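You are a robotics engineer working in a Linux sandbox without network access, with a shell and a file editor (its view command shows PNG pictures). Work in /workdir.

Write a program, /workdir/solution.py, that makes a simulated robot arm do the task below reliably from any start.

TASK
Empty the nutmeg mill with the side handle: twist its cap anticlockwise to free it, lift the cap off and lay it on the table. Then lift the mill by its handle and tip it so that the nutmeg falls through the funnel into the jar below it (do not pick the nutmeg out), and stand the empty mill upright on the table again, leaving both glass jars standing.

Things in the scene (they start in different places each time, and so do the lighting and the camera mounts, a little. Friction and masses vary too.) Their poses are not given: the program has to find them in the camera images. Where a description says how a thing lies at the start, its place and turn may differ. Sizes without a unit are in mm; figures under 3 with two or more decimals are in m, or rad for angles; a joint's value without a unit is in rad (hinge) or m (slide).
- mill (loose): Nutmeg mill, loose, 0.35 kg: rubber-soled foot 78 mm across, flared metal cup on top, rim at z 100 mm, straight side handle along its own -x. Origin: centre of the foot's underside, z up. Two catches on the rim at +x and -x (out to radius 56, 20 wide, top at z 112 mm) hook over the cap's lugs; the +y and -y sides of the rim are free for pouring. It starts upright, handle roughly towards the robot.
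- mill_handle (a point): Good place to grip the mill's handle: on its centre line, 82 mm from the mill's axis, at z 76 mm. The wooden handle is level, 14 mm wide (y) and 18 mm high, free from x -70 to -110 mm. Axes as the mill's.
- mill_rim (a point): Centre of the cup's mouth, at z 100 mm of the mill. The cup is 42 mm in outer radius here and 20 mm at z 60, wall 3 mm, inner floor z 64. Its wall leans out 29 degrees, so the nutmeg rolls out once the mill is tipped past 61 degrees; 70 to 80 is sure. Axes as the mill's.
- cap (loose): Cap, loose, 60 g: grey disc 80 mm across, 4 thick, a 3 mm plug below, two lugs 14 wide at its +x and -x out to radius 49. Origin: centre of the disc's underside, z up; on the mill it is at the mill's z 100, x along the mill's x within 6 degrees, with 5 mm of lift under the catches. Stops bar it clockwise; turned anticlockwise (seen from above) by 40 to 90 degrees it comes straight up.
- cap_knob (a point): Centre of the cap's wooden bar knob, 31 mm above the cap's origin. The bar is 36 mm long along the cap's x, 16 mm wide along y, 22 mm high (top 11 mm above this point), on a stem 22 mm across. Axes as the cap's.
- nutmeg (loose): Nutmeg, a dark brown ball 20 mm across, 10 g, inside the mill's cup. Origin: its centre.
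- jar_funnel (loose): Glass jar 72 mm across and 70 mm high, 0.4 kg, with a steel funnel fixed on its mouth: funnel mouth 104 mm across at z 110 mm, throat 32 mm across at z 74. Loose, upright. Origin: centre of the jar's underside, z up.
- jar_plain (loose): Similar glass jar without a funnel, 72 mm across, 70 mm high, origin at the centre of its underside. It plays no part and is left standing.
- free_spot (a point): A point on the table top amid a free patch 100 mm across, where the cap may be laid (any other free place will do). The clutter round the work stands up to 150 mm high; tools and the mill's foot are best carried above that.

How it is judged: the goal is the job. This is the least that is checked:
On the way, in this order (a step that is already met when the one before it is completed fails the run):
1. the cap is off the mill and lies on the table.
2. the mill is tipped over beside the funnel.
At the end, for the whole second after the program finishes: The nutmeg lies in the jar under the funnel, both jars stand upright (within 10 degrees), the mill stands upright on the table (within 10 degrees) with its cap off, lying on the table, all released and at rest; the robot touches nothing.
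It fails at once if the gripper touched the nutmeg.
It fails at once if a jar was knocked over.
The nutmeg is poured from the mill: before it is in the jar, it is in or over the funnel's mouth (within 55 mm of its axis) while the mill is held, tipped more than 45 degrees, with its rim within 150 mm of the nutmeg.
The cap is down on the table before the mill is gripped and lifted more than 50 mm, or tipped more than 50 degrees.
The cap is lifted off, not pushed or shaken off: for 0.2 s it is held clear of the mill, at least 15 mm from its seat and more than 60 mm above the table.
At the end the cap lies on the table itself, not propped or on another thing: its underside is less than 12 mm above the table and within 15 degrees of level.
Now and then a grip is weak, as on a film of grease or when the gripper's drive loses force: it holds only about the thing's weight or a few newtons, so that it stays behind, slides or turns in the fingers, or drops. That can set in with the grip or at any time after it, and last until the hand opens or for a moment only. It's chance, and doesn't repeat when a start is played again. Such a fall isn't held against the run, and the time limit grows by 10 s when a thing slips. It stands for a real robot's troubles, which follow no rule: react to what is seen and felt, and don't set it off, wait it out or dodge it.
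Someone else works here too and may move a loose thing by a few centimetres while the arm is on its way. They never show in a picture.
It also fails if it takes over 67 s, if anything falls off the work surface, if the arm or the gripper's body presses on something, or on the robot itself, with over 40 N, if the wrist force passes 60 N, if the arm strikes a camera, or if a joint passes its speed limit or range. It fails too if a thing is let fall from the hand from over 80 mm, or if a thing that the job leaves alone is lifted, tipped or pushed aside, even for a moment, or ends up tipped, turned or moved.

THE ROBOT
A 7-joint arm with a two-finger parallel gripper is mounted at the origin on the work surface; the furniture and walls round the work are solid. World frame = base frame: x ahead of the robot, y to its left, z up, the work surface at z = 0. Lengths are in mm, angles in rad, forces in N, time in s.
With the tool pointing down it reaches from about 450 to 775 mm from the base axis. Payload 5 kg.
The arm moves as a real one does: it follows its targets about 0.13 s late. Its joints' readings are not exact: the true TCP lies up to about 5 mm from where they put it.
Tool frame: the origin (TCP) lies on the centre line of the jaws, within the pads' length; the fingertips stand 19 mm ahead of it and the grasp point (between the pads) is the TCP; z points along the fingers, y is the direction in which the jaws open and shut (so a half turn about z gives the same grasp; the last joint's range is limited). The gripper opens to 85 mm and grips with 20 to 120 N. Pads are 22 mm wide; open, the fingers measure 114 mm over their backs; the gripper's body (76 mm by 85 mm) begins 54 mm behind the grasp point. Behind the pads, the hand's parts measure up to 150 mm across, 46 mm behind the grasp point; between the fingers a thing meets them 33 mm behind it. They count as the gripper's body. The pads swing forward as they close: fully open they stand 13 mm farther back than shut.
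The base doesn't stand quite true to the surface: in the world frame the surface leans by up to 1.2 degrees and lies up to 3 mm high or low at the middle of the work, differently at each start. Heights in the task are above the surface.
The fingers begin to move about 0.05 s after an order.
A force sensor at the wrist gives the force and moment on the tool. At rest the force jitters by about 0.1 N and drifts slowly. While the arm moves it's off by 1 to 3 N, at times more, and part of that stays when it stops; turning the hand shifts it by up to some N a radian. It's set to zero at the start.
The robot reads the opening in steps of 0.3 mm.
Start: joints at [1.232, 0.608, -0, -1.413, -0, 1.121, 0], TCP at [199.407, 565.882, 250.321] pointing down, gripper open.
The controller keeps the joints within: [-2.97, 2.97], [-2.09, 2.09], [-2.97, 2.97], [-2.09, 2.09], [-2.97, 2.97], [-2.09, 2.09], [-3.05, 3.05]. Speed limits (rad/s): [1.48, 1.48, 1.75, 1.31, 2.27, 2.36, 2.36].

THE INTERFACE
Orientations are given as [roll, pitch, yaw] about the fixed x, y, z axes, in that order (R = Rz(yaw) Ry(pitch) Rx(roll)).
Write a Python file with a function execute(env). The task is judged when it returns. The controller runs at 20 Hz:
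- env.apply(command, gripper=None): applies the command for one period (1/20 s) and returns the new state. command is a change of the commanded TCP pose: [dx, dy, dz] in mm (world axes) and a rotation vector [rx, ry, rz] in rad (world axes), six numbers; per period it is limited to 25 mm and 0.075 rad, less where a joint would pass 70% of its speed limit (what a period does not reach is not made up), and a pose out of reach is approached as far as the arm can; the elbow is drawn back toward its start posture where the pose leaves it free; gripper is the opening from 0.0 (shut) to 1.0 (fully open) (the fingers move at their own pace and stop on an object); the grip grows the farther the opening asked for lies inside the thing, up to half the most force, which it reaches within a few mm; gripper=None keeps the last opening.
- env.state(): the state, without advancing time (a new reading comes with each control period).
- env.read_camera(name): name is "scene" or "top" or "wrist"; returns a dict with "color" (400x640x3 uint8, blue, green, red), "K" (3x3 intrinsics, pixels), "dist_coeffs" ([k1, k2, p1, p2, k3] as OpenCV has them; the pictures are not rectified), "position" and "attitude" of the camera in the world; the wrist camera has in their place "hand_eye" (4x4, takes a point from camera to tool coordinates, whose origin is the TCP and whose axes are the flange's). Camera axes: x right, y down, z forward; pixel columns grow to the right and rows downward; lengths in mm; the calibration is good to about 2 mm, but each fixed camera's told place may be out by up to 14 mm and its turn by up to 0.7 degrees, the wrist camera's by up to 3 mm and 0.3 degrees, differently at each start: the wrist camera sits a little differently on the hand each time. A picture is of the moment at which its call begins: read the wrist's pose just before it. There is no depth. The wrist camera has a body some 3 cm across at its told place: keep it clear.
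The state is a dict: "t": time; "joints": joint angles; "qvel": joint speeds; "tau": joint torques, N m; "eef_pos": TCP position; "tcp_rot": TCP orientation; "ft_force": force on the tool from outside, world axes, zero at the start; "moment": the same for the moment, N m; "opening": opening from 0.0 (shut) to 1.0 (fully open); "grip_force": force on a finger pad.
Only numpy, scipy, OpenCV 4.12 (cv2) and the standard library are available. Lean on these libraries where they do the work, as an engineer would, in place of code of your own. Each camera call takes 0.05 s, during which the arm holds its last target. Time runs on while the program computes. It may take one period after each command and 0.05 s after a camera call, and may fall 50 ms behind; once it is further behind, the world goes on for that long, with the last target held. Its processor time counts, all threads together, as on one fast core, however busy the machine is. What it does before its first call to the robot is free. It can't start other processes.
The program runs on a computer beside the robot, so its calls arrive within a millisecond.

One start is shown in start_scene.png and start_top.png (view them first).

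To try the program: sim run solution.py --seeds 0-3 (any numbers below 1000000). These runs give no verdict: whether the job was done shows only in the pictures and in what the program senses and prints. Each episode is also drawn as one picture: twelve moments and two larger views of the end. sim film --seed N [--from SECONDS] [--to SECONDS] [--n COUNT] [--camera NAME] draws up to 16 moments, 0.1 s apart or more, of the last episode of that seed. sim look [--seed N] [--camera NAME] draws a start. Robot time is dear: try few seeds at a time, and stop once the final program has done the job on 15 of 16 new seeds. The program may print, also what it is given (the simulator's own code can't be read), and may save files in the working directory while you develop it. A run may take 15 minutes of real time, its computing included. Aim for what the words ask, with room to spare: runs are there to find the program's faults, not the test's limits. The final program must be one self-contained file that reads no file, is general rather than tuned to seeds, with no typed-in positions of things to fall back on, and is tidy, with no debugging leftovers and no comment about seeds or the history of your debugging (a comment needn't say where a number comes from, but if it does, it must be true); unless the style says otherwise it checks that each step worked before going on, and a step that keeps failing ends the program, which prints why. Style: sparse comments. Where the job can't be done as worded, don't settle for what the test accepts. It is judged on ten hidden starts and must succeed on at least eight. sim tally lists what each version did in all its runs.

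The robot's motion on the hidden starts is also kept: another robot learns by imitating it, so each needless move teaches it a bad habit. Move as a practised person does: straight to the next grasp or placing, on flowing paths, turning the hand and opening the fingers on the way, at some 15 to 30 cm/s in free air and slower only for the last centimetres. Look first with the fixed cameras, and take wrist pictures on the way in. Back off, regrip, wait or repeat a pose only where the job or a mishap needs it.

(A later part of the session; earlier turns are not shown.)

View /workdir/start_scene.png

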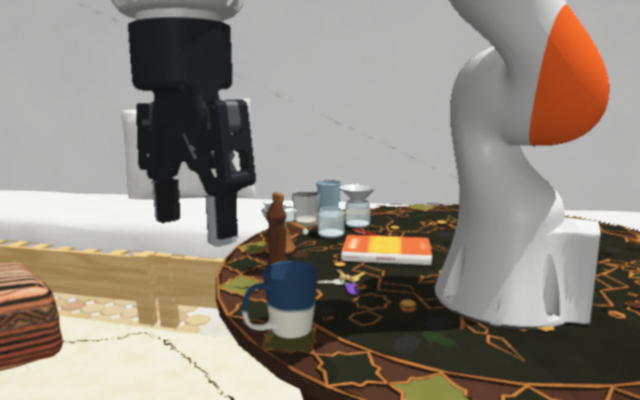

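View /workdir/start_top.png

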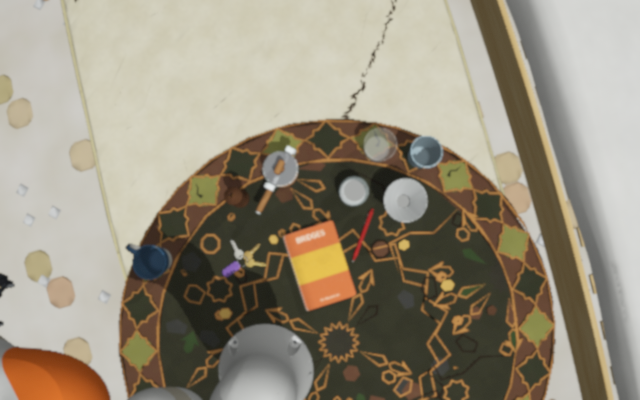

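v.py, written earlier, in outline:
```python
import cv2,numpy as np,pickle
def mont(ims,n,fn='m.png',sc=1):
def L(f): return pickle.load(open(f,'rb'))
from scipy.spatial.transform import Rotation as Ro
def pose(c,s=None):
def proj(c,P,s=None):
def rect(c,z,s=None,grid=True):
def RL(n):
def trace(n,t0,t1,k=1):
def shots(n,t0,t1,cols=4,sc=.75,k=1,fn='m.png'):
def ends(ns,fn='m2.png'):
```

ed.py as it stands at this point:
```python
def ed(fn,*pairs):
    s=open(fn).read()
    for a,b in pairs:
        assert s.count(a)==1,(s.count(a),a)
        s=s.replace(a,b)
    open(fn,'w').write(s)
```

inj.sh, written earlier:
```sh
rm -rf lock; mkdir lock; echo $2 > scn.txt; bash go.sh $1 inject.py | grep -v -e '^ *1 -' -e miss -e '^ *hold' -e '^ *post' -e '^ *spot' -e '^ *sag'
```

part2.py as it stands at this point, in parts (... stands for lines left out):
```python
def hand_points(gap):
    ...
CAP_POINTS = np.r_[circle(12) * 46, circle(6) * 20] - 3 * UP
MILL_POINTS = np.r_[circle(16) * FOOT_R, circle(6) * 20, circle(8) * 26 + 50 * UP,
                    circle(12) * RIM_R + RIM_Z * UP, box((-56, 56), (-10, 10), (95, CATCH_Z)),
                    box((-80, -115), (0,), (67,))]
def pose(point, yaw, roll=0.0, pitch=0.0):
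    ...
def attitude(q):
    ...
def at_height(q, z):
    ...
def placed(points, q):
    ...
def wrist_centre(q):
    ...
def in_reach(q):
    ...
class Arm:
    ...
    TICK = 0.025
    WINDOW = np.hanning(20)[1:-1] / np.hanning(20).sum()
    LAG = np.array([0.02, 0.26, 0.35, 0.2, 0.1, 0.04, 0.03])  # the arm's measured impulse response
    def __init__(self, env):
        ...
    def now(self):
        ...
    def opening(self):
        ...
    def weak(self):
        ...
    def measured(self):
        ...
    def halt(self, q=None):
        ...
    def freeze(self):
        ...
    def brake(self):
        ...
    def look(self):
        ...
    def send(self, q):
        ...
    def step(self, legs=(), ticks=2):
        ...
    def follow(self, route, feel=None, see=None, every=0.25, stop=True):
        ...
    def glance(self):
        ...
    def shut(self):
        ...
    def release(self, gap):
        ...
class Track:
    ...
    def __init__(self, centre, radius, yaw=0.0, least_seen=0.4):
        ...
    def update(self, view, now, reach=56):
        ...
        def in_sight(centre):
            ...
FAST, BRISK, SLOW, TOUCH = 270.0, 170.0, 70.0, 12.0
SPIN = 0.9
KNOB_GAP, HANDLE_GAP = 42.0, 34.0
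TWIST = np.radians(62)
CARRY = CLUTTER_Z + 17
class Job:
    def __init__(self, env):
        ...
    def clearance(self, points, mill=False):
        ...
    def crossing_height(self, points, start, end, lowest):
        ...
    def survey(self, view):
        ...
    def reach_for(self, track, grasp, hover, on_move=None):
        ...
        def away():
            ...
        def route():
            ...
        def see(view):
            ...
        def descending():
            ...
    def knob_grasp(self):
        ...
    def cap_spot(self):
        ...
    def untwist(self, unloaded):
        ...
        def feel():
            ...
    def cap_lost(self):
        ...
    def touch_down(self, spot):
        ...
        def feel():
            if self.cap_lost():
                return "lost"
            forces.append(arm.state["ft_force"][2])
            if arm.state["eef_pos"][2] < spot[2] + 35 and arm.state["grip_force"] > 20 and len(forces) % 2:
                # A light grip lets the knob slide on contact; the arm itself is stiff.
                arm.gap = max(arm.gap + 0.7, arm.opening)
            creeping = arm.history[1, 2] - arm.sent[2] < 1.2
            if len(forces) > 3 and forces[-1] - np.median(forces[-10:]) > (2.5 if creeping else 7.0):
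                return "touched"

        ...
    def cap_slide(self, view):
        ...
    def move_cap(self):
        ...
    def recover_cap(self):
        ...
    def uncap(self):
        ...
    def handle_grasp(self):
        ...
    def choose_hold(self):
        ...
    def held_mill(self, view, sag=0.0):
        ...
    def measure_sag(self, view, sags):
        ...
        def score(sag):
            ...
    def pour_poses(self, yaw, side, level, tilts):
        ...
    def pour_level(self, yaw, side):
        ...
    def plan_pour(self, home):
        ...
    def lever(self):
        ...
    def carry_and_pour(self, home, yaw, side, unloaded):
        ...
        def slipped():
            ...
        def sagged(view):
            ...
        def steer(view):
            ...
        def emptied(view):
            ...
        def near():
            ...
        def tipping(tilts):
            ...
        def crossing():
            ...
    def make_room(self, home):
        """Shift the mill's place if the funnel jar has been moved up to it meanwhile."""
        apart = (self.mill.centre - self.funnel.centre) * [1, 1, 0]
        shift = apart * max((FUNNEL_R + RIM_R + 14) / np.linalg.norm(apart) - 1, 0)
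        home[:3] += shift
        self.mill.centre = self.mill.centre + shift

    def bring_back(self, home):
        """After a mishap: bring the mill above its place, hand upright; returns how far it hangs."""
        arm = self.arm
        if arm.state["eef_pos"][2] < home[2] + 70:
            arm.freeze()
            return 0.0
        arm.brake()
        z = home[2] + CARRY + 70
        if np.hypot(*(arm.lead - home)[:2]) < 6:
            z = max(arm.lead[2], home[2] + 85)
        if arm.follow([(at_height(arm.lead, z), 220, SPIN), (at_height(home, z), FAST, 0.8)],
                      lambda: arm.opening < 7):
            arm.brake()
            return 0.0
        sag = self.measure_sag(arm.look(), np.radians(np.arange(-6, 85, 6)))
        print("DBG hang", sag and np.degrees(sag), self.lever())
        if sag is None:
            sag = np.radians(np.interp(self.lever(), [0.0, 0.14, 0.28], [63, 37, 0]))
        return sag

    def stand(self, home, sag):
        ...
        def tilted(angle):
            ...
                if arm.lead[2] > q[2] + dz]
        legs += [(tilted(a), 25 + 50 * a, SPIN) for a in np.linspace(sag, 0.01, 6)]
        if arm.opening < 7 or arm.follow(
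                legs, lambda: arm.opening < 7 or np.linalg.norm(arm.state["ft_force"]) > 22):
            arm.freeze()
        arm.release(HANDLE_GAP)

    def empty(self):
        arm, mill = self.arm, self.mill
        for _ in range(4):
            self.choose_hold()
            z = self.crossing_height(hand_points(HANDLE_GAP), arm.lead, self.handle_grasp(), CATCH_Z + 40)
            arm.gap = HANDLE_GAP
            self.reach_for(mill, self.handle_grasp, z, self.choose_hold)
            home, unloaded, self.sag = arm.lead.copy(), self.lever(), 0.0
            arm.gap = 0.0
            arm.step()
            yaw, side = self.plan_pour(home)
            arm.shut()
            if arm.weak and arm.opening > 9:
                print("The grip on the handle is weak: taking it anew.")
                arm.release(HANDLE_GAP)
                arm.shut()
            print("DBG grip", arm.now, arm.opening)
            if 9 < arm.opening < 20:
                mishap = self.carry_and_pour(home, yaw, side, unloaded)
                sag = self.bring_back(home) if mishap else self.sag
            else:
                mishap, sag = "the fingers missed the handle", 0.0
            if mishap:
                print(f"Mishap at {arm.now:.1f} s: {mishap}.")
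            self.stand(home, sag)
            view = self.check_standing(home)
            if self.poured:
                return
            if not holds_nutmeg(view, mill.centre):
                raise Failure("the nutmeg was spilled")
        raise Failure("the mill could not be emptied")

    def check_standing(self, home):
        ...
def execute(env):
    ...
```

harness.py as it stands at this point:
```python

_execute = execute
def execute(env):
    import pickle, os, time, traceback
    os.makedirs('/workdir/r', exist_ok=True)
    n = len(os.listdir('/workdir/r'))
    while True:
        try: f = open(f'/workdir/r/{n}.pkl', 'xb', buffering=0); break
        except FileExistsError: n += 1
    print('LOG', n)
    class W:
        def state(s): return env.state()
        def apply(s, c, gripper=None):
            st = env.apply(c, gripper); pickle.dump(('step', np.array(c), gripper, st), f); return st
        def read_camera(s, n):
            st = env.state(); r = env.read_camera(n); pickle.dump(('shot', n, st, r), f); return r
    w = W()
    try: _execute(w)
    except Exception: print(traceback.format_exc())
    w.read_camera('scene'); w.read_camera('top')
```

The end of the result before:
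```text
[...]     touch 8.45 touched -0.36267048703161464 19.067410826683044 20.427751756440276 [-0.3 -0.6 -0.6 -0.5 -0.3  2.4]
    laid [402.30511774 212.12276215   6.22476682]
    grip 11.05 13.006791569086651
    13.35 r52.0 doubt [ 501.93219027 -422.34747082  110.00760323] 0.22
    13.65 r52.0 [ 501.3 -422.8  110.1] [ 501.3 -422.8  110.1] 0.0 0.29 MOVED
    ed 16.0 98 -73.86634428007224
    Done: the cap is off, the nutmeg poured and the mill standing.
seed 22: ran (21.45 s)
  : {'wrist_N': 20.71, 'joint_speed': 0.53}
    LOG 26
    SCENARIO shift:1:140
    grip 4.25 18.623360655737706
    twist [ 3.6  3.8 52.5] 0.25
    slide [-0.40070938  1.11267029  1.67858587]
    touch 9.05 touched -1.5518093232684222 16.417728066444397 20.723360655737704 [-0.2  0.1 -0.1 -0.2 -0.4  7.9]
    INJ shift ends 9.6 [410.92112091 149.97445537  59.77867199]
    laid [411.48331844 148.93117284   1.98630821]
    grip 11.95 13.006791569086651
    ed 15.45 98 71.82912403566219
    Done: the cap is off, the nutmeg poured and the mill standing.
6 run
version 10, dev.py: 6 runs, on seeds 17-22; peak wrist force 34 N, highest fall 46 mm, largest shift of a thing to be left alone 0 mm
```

```bash
cd /workdir; python3 -c "
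from v import *
trace(24,11.3,13); trace(21,6.2,8,2); shots(21,6,11,3,1); trace(23,14.3,17.2,3); trace(23,8.4,9)"; sim film --seed 19 --from 11.3 --to 12.6 --n 8 --camera wrist; awk '/^seed 21/,/^seed 22/' out.txt | grep r52
```

View /workdir/m.png

View /workdir/pics/part_6_19.png

```text
11.31 [459.6  33.   88.4] [180.   0. -33.] F [ 1.1  0.8 -4.5] Mt [   3. -245.   17.] o 13.0 g 59.5
11.36 [459.6  33.   93. ] [180.   0. -33.] F [ 0.5  0.9 -4.6] Mt [   4. -269.   -0.] o 13.0 g 59.5
11.41 [459.6  33.   99.1] [180.   0. -33.] F [ 1.   0.1 -4.7] Mt [   8. -270.    4.] o 13.0 g 59.5
11.46 [459.6  33.  106.7] [180.   0. -33.] F [-0.1 -0.6 -4.7] Mt [   4. -259.   -3.] o 13.0 g 59.5
11.51 [459.7  33.1 115.6] [180.   0. -33.] F [-0.3  0.4 -4.9] Mt [   2. -246.    4.] o 13.0 g 59.5
11.56 [459.8  33.1 125.5] [180.   0. -33.] F [ 1.1 -1.1 -1.5] Mt [-46. 119.  33.] o 13.9 g 2.9
11.61 [459.9  33.  136. ] [180.   0. -33.] F [ 2.  -0.5 -3.5] Mt [104. 307. -27.] o 13.9 g 2.5
11.66 [460.1  33.  147.1] [-180.   -0.  -33.] F [ 2.2 -1.1  6.5] Mt [-179.  299.   45.] o 13.9 g 3.1
11.71 [460.8  33.1 149.6] [-180.   -0.  -33.] F [-1.2  2.7 13. ] Mt [ 328. -616.  -51.] o 13.9 g 4.6
11.76 [460.5  33.3 146.1] [-180.   -0.  -33.] F [-1.8  2.9 13.1] Mt [ 366. -811.  -31.] o 13.9 g 7.1
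11.81 [460.2  33.3 142.8] [-180.   -0.  -33.] F [-3.1  3.6 17.1] Mt [ 440. -958.  -42.] o 13.9 g 8.6
11.86 [460.1  33.3 139.5] [-180.   -0.  -33.] F [-3.5  3.5 18.4] Mt [ 431. -987.  -36.] o 13.9 g 9.0
11.91 [460.2  33.2 135.2] [-180.   -0.  -33.] F [-3.5  3.8 18. ] Mt [ 381. -939.  -39.] o 13.9 g 8.7
11.96 [460.3  33.1 129.6] [-180.   -0.  -33.] F [-3.6  2.8 17.1] Mt [ 345. -878.  -23.] o 13.9 g 8.2
12.01 [460.3  33.  122.9] [-180.   -0.  -33.] F [-3.2  3.  13.7] Mt [ 248. -798.   -9.] o 13.9 g 7.5
12.06 [460.3  32.9 115.8] [-180.   -0.  -33.] F [-3.2  2.6 10.4] Mt [ 176. -663.  -15.] o 13.9 g 6.2
12.11 [460.3  32.8 109.2] [-180.    0.  -33.] F [-2.4  2.4  8. ] Mt [ 103. -500.   -5.] o 13.9 g 4.7
12.16 [460.2  32.7 103.5] [180.   0. -33.] F [-1.2  1.5  4.8] Mt [  47. -364.   -0.] o 13.9 g 3.2
12.21 [460.2  32.7  98.6] [180.   0. -33.] F [-1.3  0.   3.8] Mt [   4. -322.    4.] o 13.9 g 2.5
12.26 [460.2  32.6  94.4] [180.   0. -33.] F [-0.4  0.8  0. ] Mt [ -16. -127.   -1.] o 13.9 g 0.8
12.31 [460.2  32.6  90.8] [180.   0. -33.] F [-1.5  1.3  4.4] Mt [  -2. -433.    2.] o 13.9 g 1.5
12.36 [460.1  32.7  87.8] [180.   0. -33.] F [-1.   1.3  2.2] Mt [  31. -241.  -13.] o 13.9 g 0.5
12.41 [460.2  32.7  85.4] [180.   0. -33.] F [-2.4  2.7  8.2] Mt [  68. -442.   -5.] o 13.9 g 0.0
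12.46 [460.2  32.7  83.4] [180.   0. -33.] F [-0.7  0.6  1.1] Mt [  11. -139.    7.] o 13.9 g 0.0
12.51 [460.1  32.6  81.9] [180.   0. -33.] F [-0.6  0.2  0.5] Mt [  -2. -147.   -3.] o 13.9 g 0.0
12.56 [460.1  32.6  80.8] [180.   0. -33.] F [-0.7  0.6  0.8] Mt [   5. -162.    4.] o 13.9 g 0.0
6.25 [523.5 -38.1 170.1] [180.   0.  51.] F [ 1.7 -0.8  1.4] Mt [-120.  -45.  -21.] o 18.3 g 58.7
6.35 [515.  -21.  173.1] [180.  -0.  47.] F [ 0.7 -0.1  0.2] Mt [-51. -10. -32.] o 18.3 g 58.7
6.45 [505.   -0.8 173.8] [180.   0.  42.] F [ 0.6 -1.   0.7] Mt [-26.   8. -24.] o 22.2 g 0.0
6.55 [494.5  20.2 174. ] [180.   0.  37.] F [ 0.7 -0.6 -1.1] Mt [-26.   7.  -1.] o 22.5 g 0.0
6.65 [484.1  40.9 173.7] [180.  -0.  32.] F [0.3 1.4 0.8] Mt [ 11.  17. -14.] o 22.5 g 0.0
6.75 [475.   59.1 170.6] [180.  -0.  28.] F [-0.4  2.4  1.6] Mt [60. 11. -9.] o 9.5 g 0.0
6.85 [468.5  71.6 162.7] [-180.   -0.   25.] F [ 0.5  0.3 -0. ] Mt [ 31.   1. -22.] o 7.7 g 0.0
6.95 [464.2  79.7 156.3] [-180.    0.   23.] F [-0.6  0.5 -0.7] Mt [ 35.  -2. -20.] o 22.5 g 0.0
7.05 [462.   83.8 156.7] [-180.    0.   22.] F [-0.2  0.4 -0.9] Mt [26. -6. -9.] o 37.5 g 0.0
7.15 [461.3  85.1 165.3] [-180.    0.   21.] F [ 0.8 -0.  -0.9] Mt [ 4. -3. -3.] o 42.0 g 0.0
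7.25 [461.3  85.4 179.7] [-180.    0.   21.] F [ 1.   0.2 -0.5] Mt [  1.   2. -20.] o 42.0 g 0.0
7.35 [461.4  85.4 195.5] [-180.   -0.   21.] F [0.7 1.1 1. ] Mt [-21.   9. -21.] o 42.0 g 0.0
7.45 [461.5  85.5 208. ] [180.  -0.  21.] F [1.1 0.4 1.8] Mt [ -6.   6. -20.] o 42.0 g 0.0
7.67 [461.3  85.4 216.6] [180.  -0.  21.] F [ 1.  -0.1  0. ] Mt [-10.   3. -14.] o 42.0 g 0.0
7.78 [461.2  85.4 217.7] [-180.    0.   21.] F [ 0.7  0.3 -0.6] Mt [ -5.   7. -18.] o 42.0 g 0.0
7.88 [461.1  85.4 222.6] [-180.    0.   21.] F [ 0.8  0.6 -1.8] Mt [ -7.   0. -27.] o 42.0 g 0.0
7.97 [461.2  85.4 235.9] [-180.    0.   21.] F [ 0.8  0.6 -1.2] Mt [-13.   9. -10.] o 42.0 g 0.0
14.40 [463.4 -76.  199.7] [180.   0. -21.] F [-0.   0.5 -2.8] Mt [   9. -218.  -11.] o 12.7 g 61.6
14.55 [469.9 -78.6 169. ] [180.   0. -21.] F [-0.1 -0.5 -4.7] Mt [  28. -194.  -26.] o 12.7 g 61.6
14.70 [473.7 -80.1 146.3] [180.   0. -21.] F [ 0.6 -0.3 -4.4] Mt [ -20. -228.  -28.] o 12.7 g 61.6
14.85 [474.7 -80.5 133. ] [180.   0. -21.] F [ 0.8 -0.2 -4.2] Mt [   5. -206.  -14.] o 12.7 g 61.6
15.00 [474.  -80.2 124.3] [180.   0. -21.] F [ 0.7 -0.7 -3.5] Mt [  -6. -210.  -22.] o 12.7 g 61.6
15.15 [471.4 -79.1 119.2] [-180.   -0.  -21.] F [-3.3  1.1 16.2] Mt [-99.  90.  -7.] o 12.7 g 64.0
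15.30 [467.4 -77.5 115.2] [-180.   -0.  -21.] F [-2.1 -0.3 10.3] Mt [-75. 389.  -2.] o 12.7 g 63.3
15.45 [463.3 -76.  111.4] [-180.   -0.  -21.] F [-0.5 -0.3 10. ] Mt [-56. 834.  17.] o 12.7 g 63.1
15.60 [459.6 -74.5 107.7] [-180.   -0.  -21.] F [ 1.1 -0.5  8.3] Mt [-55. 791. -11.] o 12.7 g 62.9
15.75 [456.2 -73.2 104. ] [-180.   -0.  -21.] F [ 1.7 -0.5  8.1] Mt [ -98. 1063.   25.] o 12.7 g 62.8
15.90 [453.1 -71.9 100.4] [-180.   -0.  -21.] F [ 1.6 -0.6  6.7] Mt [ -94. 1215.   33.] o 12.7 g 62.6
16.05 [450.2 -70.8  96.9] [-180.   -0.  -21.] F [ 0.9 -0.8  5.2] Mt [-84. 997.  44.] o 12.7 g 62.5
16.20 [447.6 -69.8  93.5] [-180.   -0.  -21.] F [ 1.6 -0.9  6.7] Mt [-109. 1305.   50.] o 12.7 g 62.7
16.35 [445.1 -68.8  90.1] [-180.   -0.  -21.] F [ 2.  -0.3  4.2] Mt [ -76. 1021.   44.] o 12.7 g 62.5
16.50 [442.9 -68.   86.9] [-180.   -0.  -21.] F [ 2.  -1.3  5.5] Mt [  21. 1161.   43.] o 12.7 g 62.7
16.65 [440.9 -67.2  83.8] [-180.   -0.  -21.] F [ 0.7 -1.8  7.8] Mt [-115. 1025.  121.] o 12.7 g 63.1
16.80 [439.2 -66.7  81.6] [-180.   -0.  -21.] F [-6.1 -0.8 25.9] Mt [-463. -402.   79.] o 12.7 g 65.6
16.95 [439.  -66.6  81.3] [-180.   -0.  -21.] F [ 0.7 -0.   0.6] Mt [-20. -21. -15.] o 26.0 g 0.0
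17.10 [439.2 -66.6  81.8] [-180.   -0.  -21.] F [ 0.5  0.1 -0.4] Mt [ -9.  -1. -11.] o 34.0 g 0.0
8.40 [428.9  78.   49.3] [180.   0.   8.] F [ 0.8  0.  -1.1] Mt [-20. -30. -28.] o 19.8 g 29.5
8.45 [428.9  78.   48.2] [180.   0.   8.] F [-0.2  0.1 -0.7] Mt [-20. -19. -16.] o 19.8 g 29.3
8.50 [429.   78.   47.3] [180.   0.   8.] F [ 0.2  0.2 -0.3] Mt [-17.  -5. -15.] o 20.4 g 18.3
8.55 [429.   78.   46.6] [180.   0.   8.] F [ 0.4  0.  -0.1] Mt [ -9.  -8. -14.] o 20.4 g 18.1
8.60 [429.   78.   45.9] [-180.    0.    8.] F [ 0.2 -0.3 -0.3] Mt [-26.   3.  -9.] o 20.4 g 18.0
8.65 [429.   78.   45.3] [180.   0.   8.] F [ 0.1  0.2 -0. ] Mt [-15. -14. -12.] o 20.4 g 18.0
8.70 [429.   78.   44.7] [180.   0.   8.] F [ 0.6  0.4 -0.6] Mt [-17. -20. -17.] o 20.4 g 18.1
8.75 [429.   78.   44.2] [-180.    0.    8.] F [-3.9 -0.2 26. ] Mt [ -41. -926.  -12.] o 20.4 g 20.1
8.80 [429.1  78.   43.9] [-180.    0.    8.] F [-7.1 -1.1 44.9] Mt [  -69. -1746.   -19.] o 20.4 g 21.5
8.85 [429.1  78.   43.9] [180.  -0.   8.] F [ 0.3  0.2 -0.1] Mt [-11. -31. -31.] o 26.3 g 0.0
8.90 [429.   78.   44.2] [180.  -0.   8.] F [0.2 0.1 0.4] Mt [  1. -30. -20.] o 33.1 g 0.0
8.95 [429.   78.   44.4] [180.  -0.   8.] F [0.3 0.2 0.2] Mt [ -9. -17. -18.] o 34.0 g 0.0
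9.00 [429.   78.   44.6] [180.  -0.   8.] F [ 0.6 -0.  -0.2] Mt [  4. -14. -19.] o 34.0 g 0.0
picture: /workdir/pics/part_6_19.png
    DBG 13.35 r52.0 doubt [ 501.93219027 -422.34747082  110.00760323] 0.22
    DBG 13.65 r52.0 [ 501.3 -422.8  110.1] [ 501.3 -422.8  110.1] 0.0 0.29 MOVED
    DBG 14.50 r52.0 [ 502.6 -417.4  111.3] [ 502.5 -417.8  111.2] 0.0 0.42 
    DBG 14.75 r52.0 [ 502.7 -417.1  114. ] [ 502.7 -417.2  113.9] 0.0 0.78 
    DBG 15.00 r52.0 [ 502.7 -416.8  114.1] [ 502.7 -417.1  113.9] 0.0 0.5 
    DBG 15.25 r52.0 [ 502.5 -416.7  114. ] [ 502.7 -417.   113.9] 0.0 0.33 
    DBG 15.50 r52.0 [ 502.4 -416.6  114.1] [ 502.7 -417.   114. ] 0.0 0.29
```

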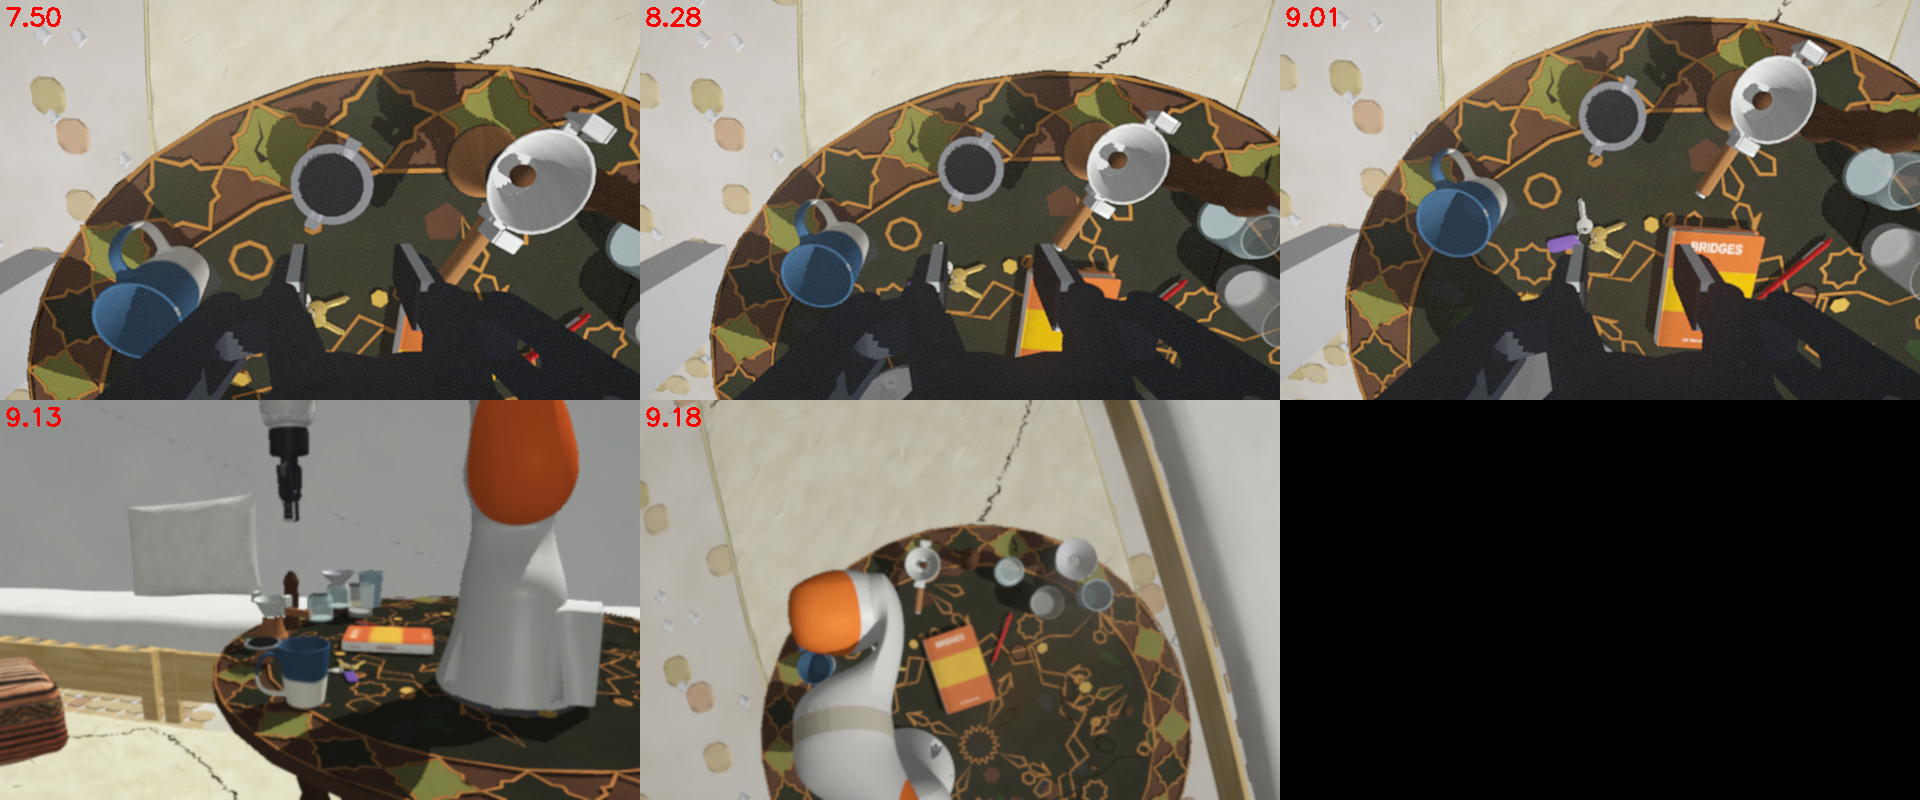

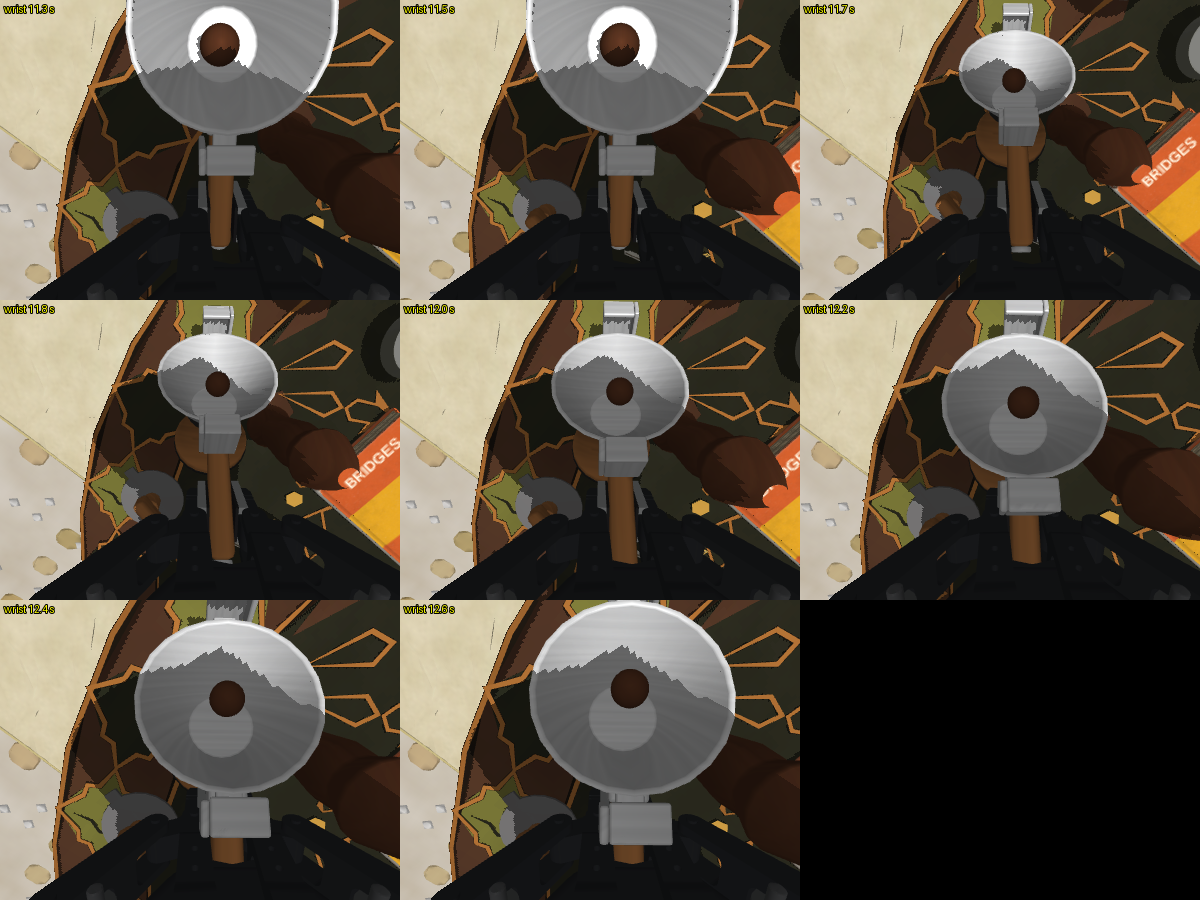

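```bash
cd /workdir; python3 - <<'E'
from ed import ed
s=open('part2.py').read()
a=s.index("    def bring_back("); b=s.index("    def empty(self)")
s=s[:a]+'''    def rocked(self, home, angle):
        """Hand pose at which the mill at 'home' is tilted by that angle over its foot's far edge."""
        grip = np.array([self.hold[0] - FOOT_R, 0, HANDLE_Z])
        return home + pose(rot("z", home[3]) @ (rot("y", angle) @ grip - grip), 0)

    def stand(self, home, sag, last=0.01):
        """Set the mill on its place. One that hangs askew is rolled upright on its foot."""
        arm = self.arm
        q = self.rocked(home, max(sag, last))
        legs = [(at_height(q, q[2] + dz), speed, SPIN) for dz, speed in ((25, 220), (4, SLOW))
                if arm.lead[2] > q[2] + dz]
        legs += [(self.rocked(home, a), 25 + 50 * a, SPIN) for a in np.linspace(max(sag, last), last, 6)]
        if arm.opening < 7 or arm.follow(
                legs, lambda: arm.opening < 7 or np.linalg.norm(arm.state["ft_force"]) > 20):
            arm.freeze()
        arm.release(HANDLE_GAP)

    def hang(self):
        sag = self.measure_sag(self.arm.look(), np.radians(np.arange(-6, 85, 6)))
        print("DBG hang", sag and np.degrees(sag), self.lever())
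        return self.sag if sag is None else sag

    def put_back(self, home):
        """Set the mill down after a mishap, however it now hangs."""
        arm = self.arm
        lift = arm.state["eef_pos"][2] - home[2]
        if lift < 70:
            arm.freeze()
            if lift < 15 or arm.opening < 7:
                return self.stand(home, 0.0)
            arm.follow([(arm.lead, SLOW, SPIN)])
            sag = self.hang()
            q = self.rocked(home, sag)
            if q[2] > arm.lead[2] - 10:
                # Its foot is on the table: roll it back from there until it falls upright by itself.
                return self.stand(home + pose((arm.lead - q)[:3], 0), sag, max(sag - 0.35, 0.01))
        else:
            arm.brake()
        above = np.hypot(*(arm.lead - home)[:2]) < 6
        z = max(arm.lead[2], home[2] + 85) if above else home[2] + CARRY + 70
        if arm.follow([(at_height(arm.lead, z), 220, SPIN), (at_height(home, z), FAST, 0.8)],
                      lambda: arm.opening < 7):
            return self.stand(home, 0.0)
        return self.stand(home, self.hang())

'''+s[b:]
open('part2.py','w').write(s)
ed('part2.py',
("""                sag = self.bring_back(home) if mishap else self.sag
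            else:
                mishap, sag = "the fingers missed the handle", 0.0
            if mishap:
                print(f"Mishap at {arm.now:.1f} s: {mishap}.")
            self.stand(home, sag)
""","""            else:
                mishap = "the fingers missed the handle"
            if mishap:
                print(f"Mishap at {arm.now:.1f} s: {mishap}.")
                self.put_back(home)
            else:
                self.stand(home, self.sag)
"""),
('arm.state["grip_force"] > 20 and','arm.state["grip_force"] > 12 and'),
("spot[2] + 35 and","spot[2] + 45 and"),
)
ed('harness.py',("    w.read_camera('scene'); w.read_camera('top')","""    if REST:
        for k in range(2):
            w.read_camera('scene'); w.read_camera('top')
            for i in range(8): env.apply(np.zeros(6))
    w.read_camera('scene'); w.read_camera('top')"""),("_execute = execute","REST = True\n_execute = execute"))
E
bash inj.sh 23-26 "lift:25:99:13.9 lift:8:0.25:13.9 cap:110:0.25 back:35:0.1:13.9"; python3 - <<'E'
from v import *
o=[]
for n in range(27,31):
    st,sh=RL(n); T=[r['color'][100:260,260:520] for nm,s,r in sh[-6:] if nm=='top']; C=[r['color'][130:250,215:410] for nm,s,r in sh[-6:] if nm=='scene']
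    o+=[cv2.resize(x,(480,296)) for x in (T[0],cv2.absdiff(T[0],T[-1])*3,C[0],cv2.absdiff(C[0],C[-1])*3)]
mont(o,4)
E
```

View /workdir/m.png

```text
seed 23: stopped at 13.91 s: the force at the wrist passed 60 N (13.91 s)
  : {'wrist_N': 69.03, 'joint_speed': 0.54}
    LOG 27
    SCENARIO lift:25:99:13.9
    grip 4.1 18.32775175644028
    twist [-40.4 -40.8   7.9] 0.25
    slide [0.02126571 0.74623652 0.14780581]
    touch 8.9 touched -3.8731906627596686 12.8893281519413 20.832142857142856 [-0.6 -0.5 -0.6 -0.6 -1.1 22.9]
    laid [419.96591426 104.0258969    9.54684828]
    grip 11.6 13.006791569086651
    INJ 12.25
    Mishap at 12.4 s: the mill slipped.
    hang None 0.4573350180339277
    hang None -0.04186047150631243
seed 24: ran (31.9 s)
  : {'wrist_N': 24.11, 'joint_speed': 0.54}; upsets: ['jar_funnel was moved 35 mm at 22.4 s']
    LOG 28
    SCENARIO lift:8:0.25:13.9
    grip 4.3 18.91896955503513
    twist [-6.2 -4.4 44.3] 0.29166666
    slide [ 0.85071382 -1.8417432  -0.18471644]
    touch 8.95 touched -0.9336641347993222 1.9030233845114708 21.718969555035127 [-0.5 -0.6 -0.7 -0.5  0.2  4. ]
    laid [428.24886169  70.73466853   9.59509294]
    grip 11.65 13.006791569086651
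    INJ 12.15
    Mishap at 12.3 s: the mill slipped.
    hang 15.10262000987878 -0.017837061270918213
    15.20 r42.0 [546.4 -96.  101.5] [546.4 -96.  101.5] -4.1 0.79 MOVED
    grip 16.7 13.006791569086651
    Mishap at 17.1 s: the mill slipped.
    grip 19.95 13.006791569086651
    22.55 r52.0 [ 398.1 -439.9  104.6] [ 398.1 -439.9  104.6] 0.0 0.58 MOVED
    ed 24.3 98 76.46173685703755
    Done: the cap is off, the nutmeg poured and the mill standing.
seed 25: ran (22.7 s)
  : {'wrist_N': 11.82, 'joint_speed': 0.53}
    LOG 30
    SCENARIO back:35:0.1:13.9
    grip 4.05 18.623360655737706
    twist [-1.5  0.6 49.3] 0.27083334
    slide [ 0.39391866 -1.2414111   1.2626345 ]
    touch 8.15 touched -0.9496353342559161 5.090864449739456 21.423360655737703 [0.1 0.1 0.1 0.2 0.3 7.9]
    laid [446.59889281  88.33870853   5.08685447]
    grip 10.8 13.006791569086651
    ed 14.3 127.0 75.20770291078868
    INJ 15.7
    Mishap at 15.8 s: the mill slipped.
    hang 8.758754191146929 0.24079556092846716
    Done: the cap is off, the nutmeg poured and the mill standing.
seed 26: ran (10.35 s)
  : {'wrist_N': 3.33, 'joint_speed': 0.46}
    LOG 29
    SCENARIO cap:110:0.25
    Stopped: the wrist camera cannot fix what is to be gripped.
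4 run
version 11, dev.py: 4 runs, on seeds 23-26; peak wrist force 69 N, highest fall 57 mm, largest shift of a thing to be left alone 0 mm
Traceback (most recent call last):
  File "<stdin>", line 5, in <module>
IndexError: list index out of range
```

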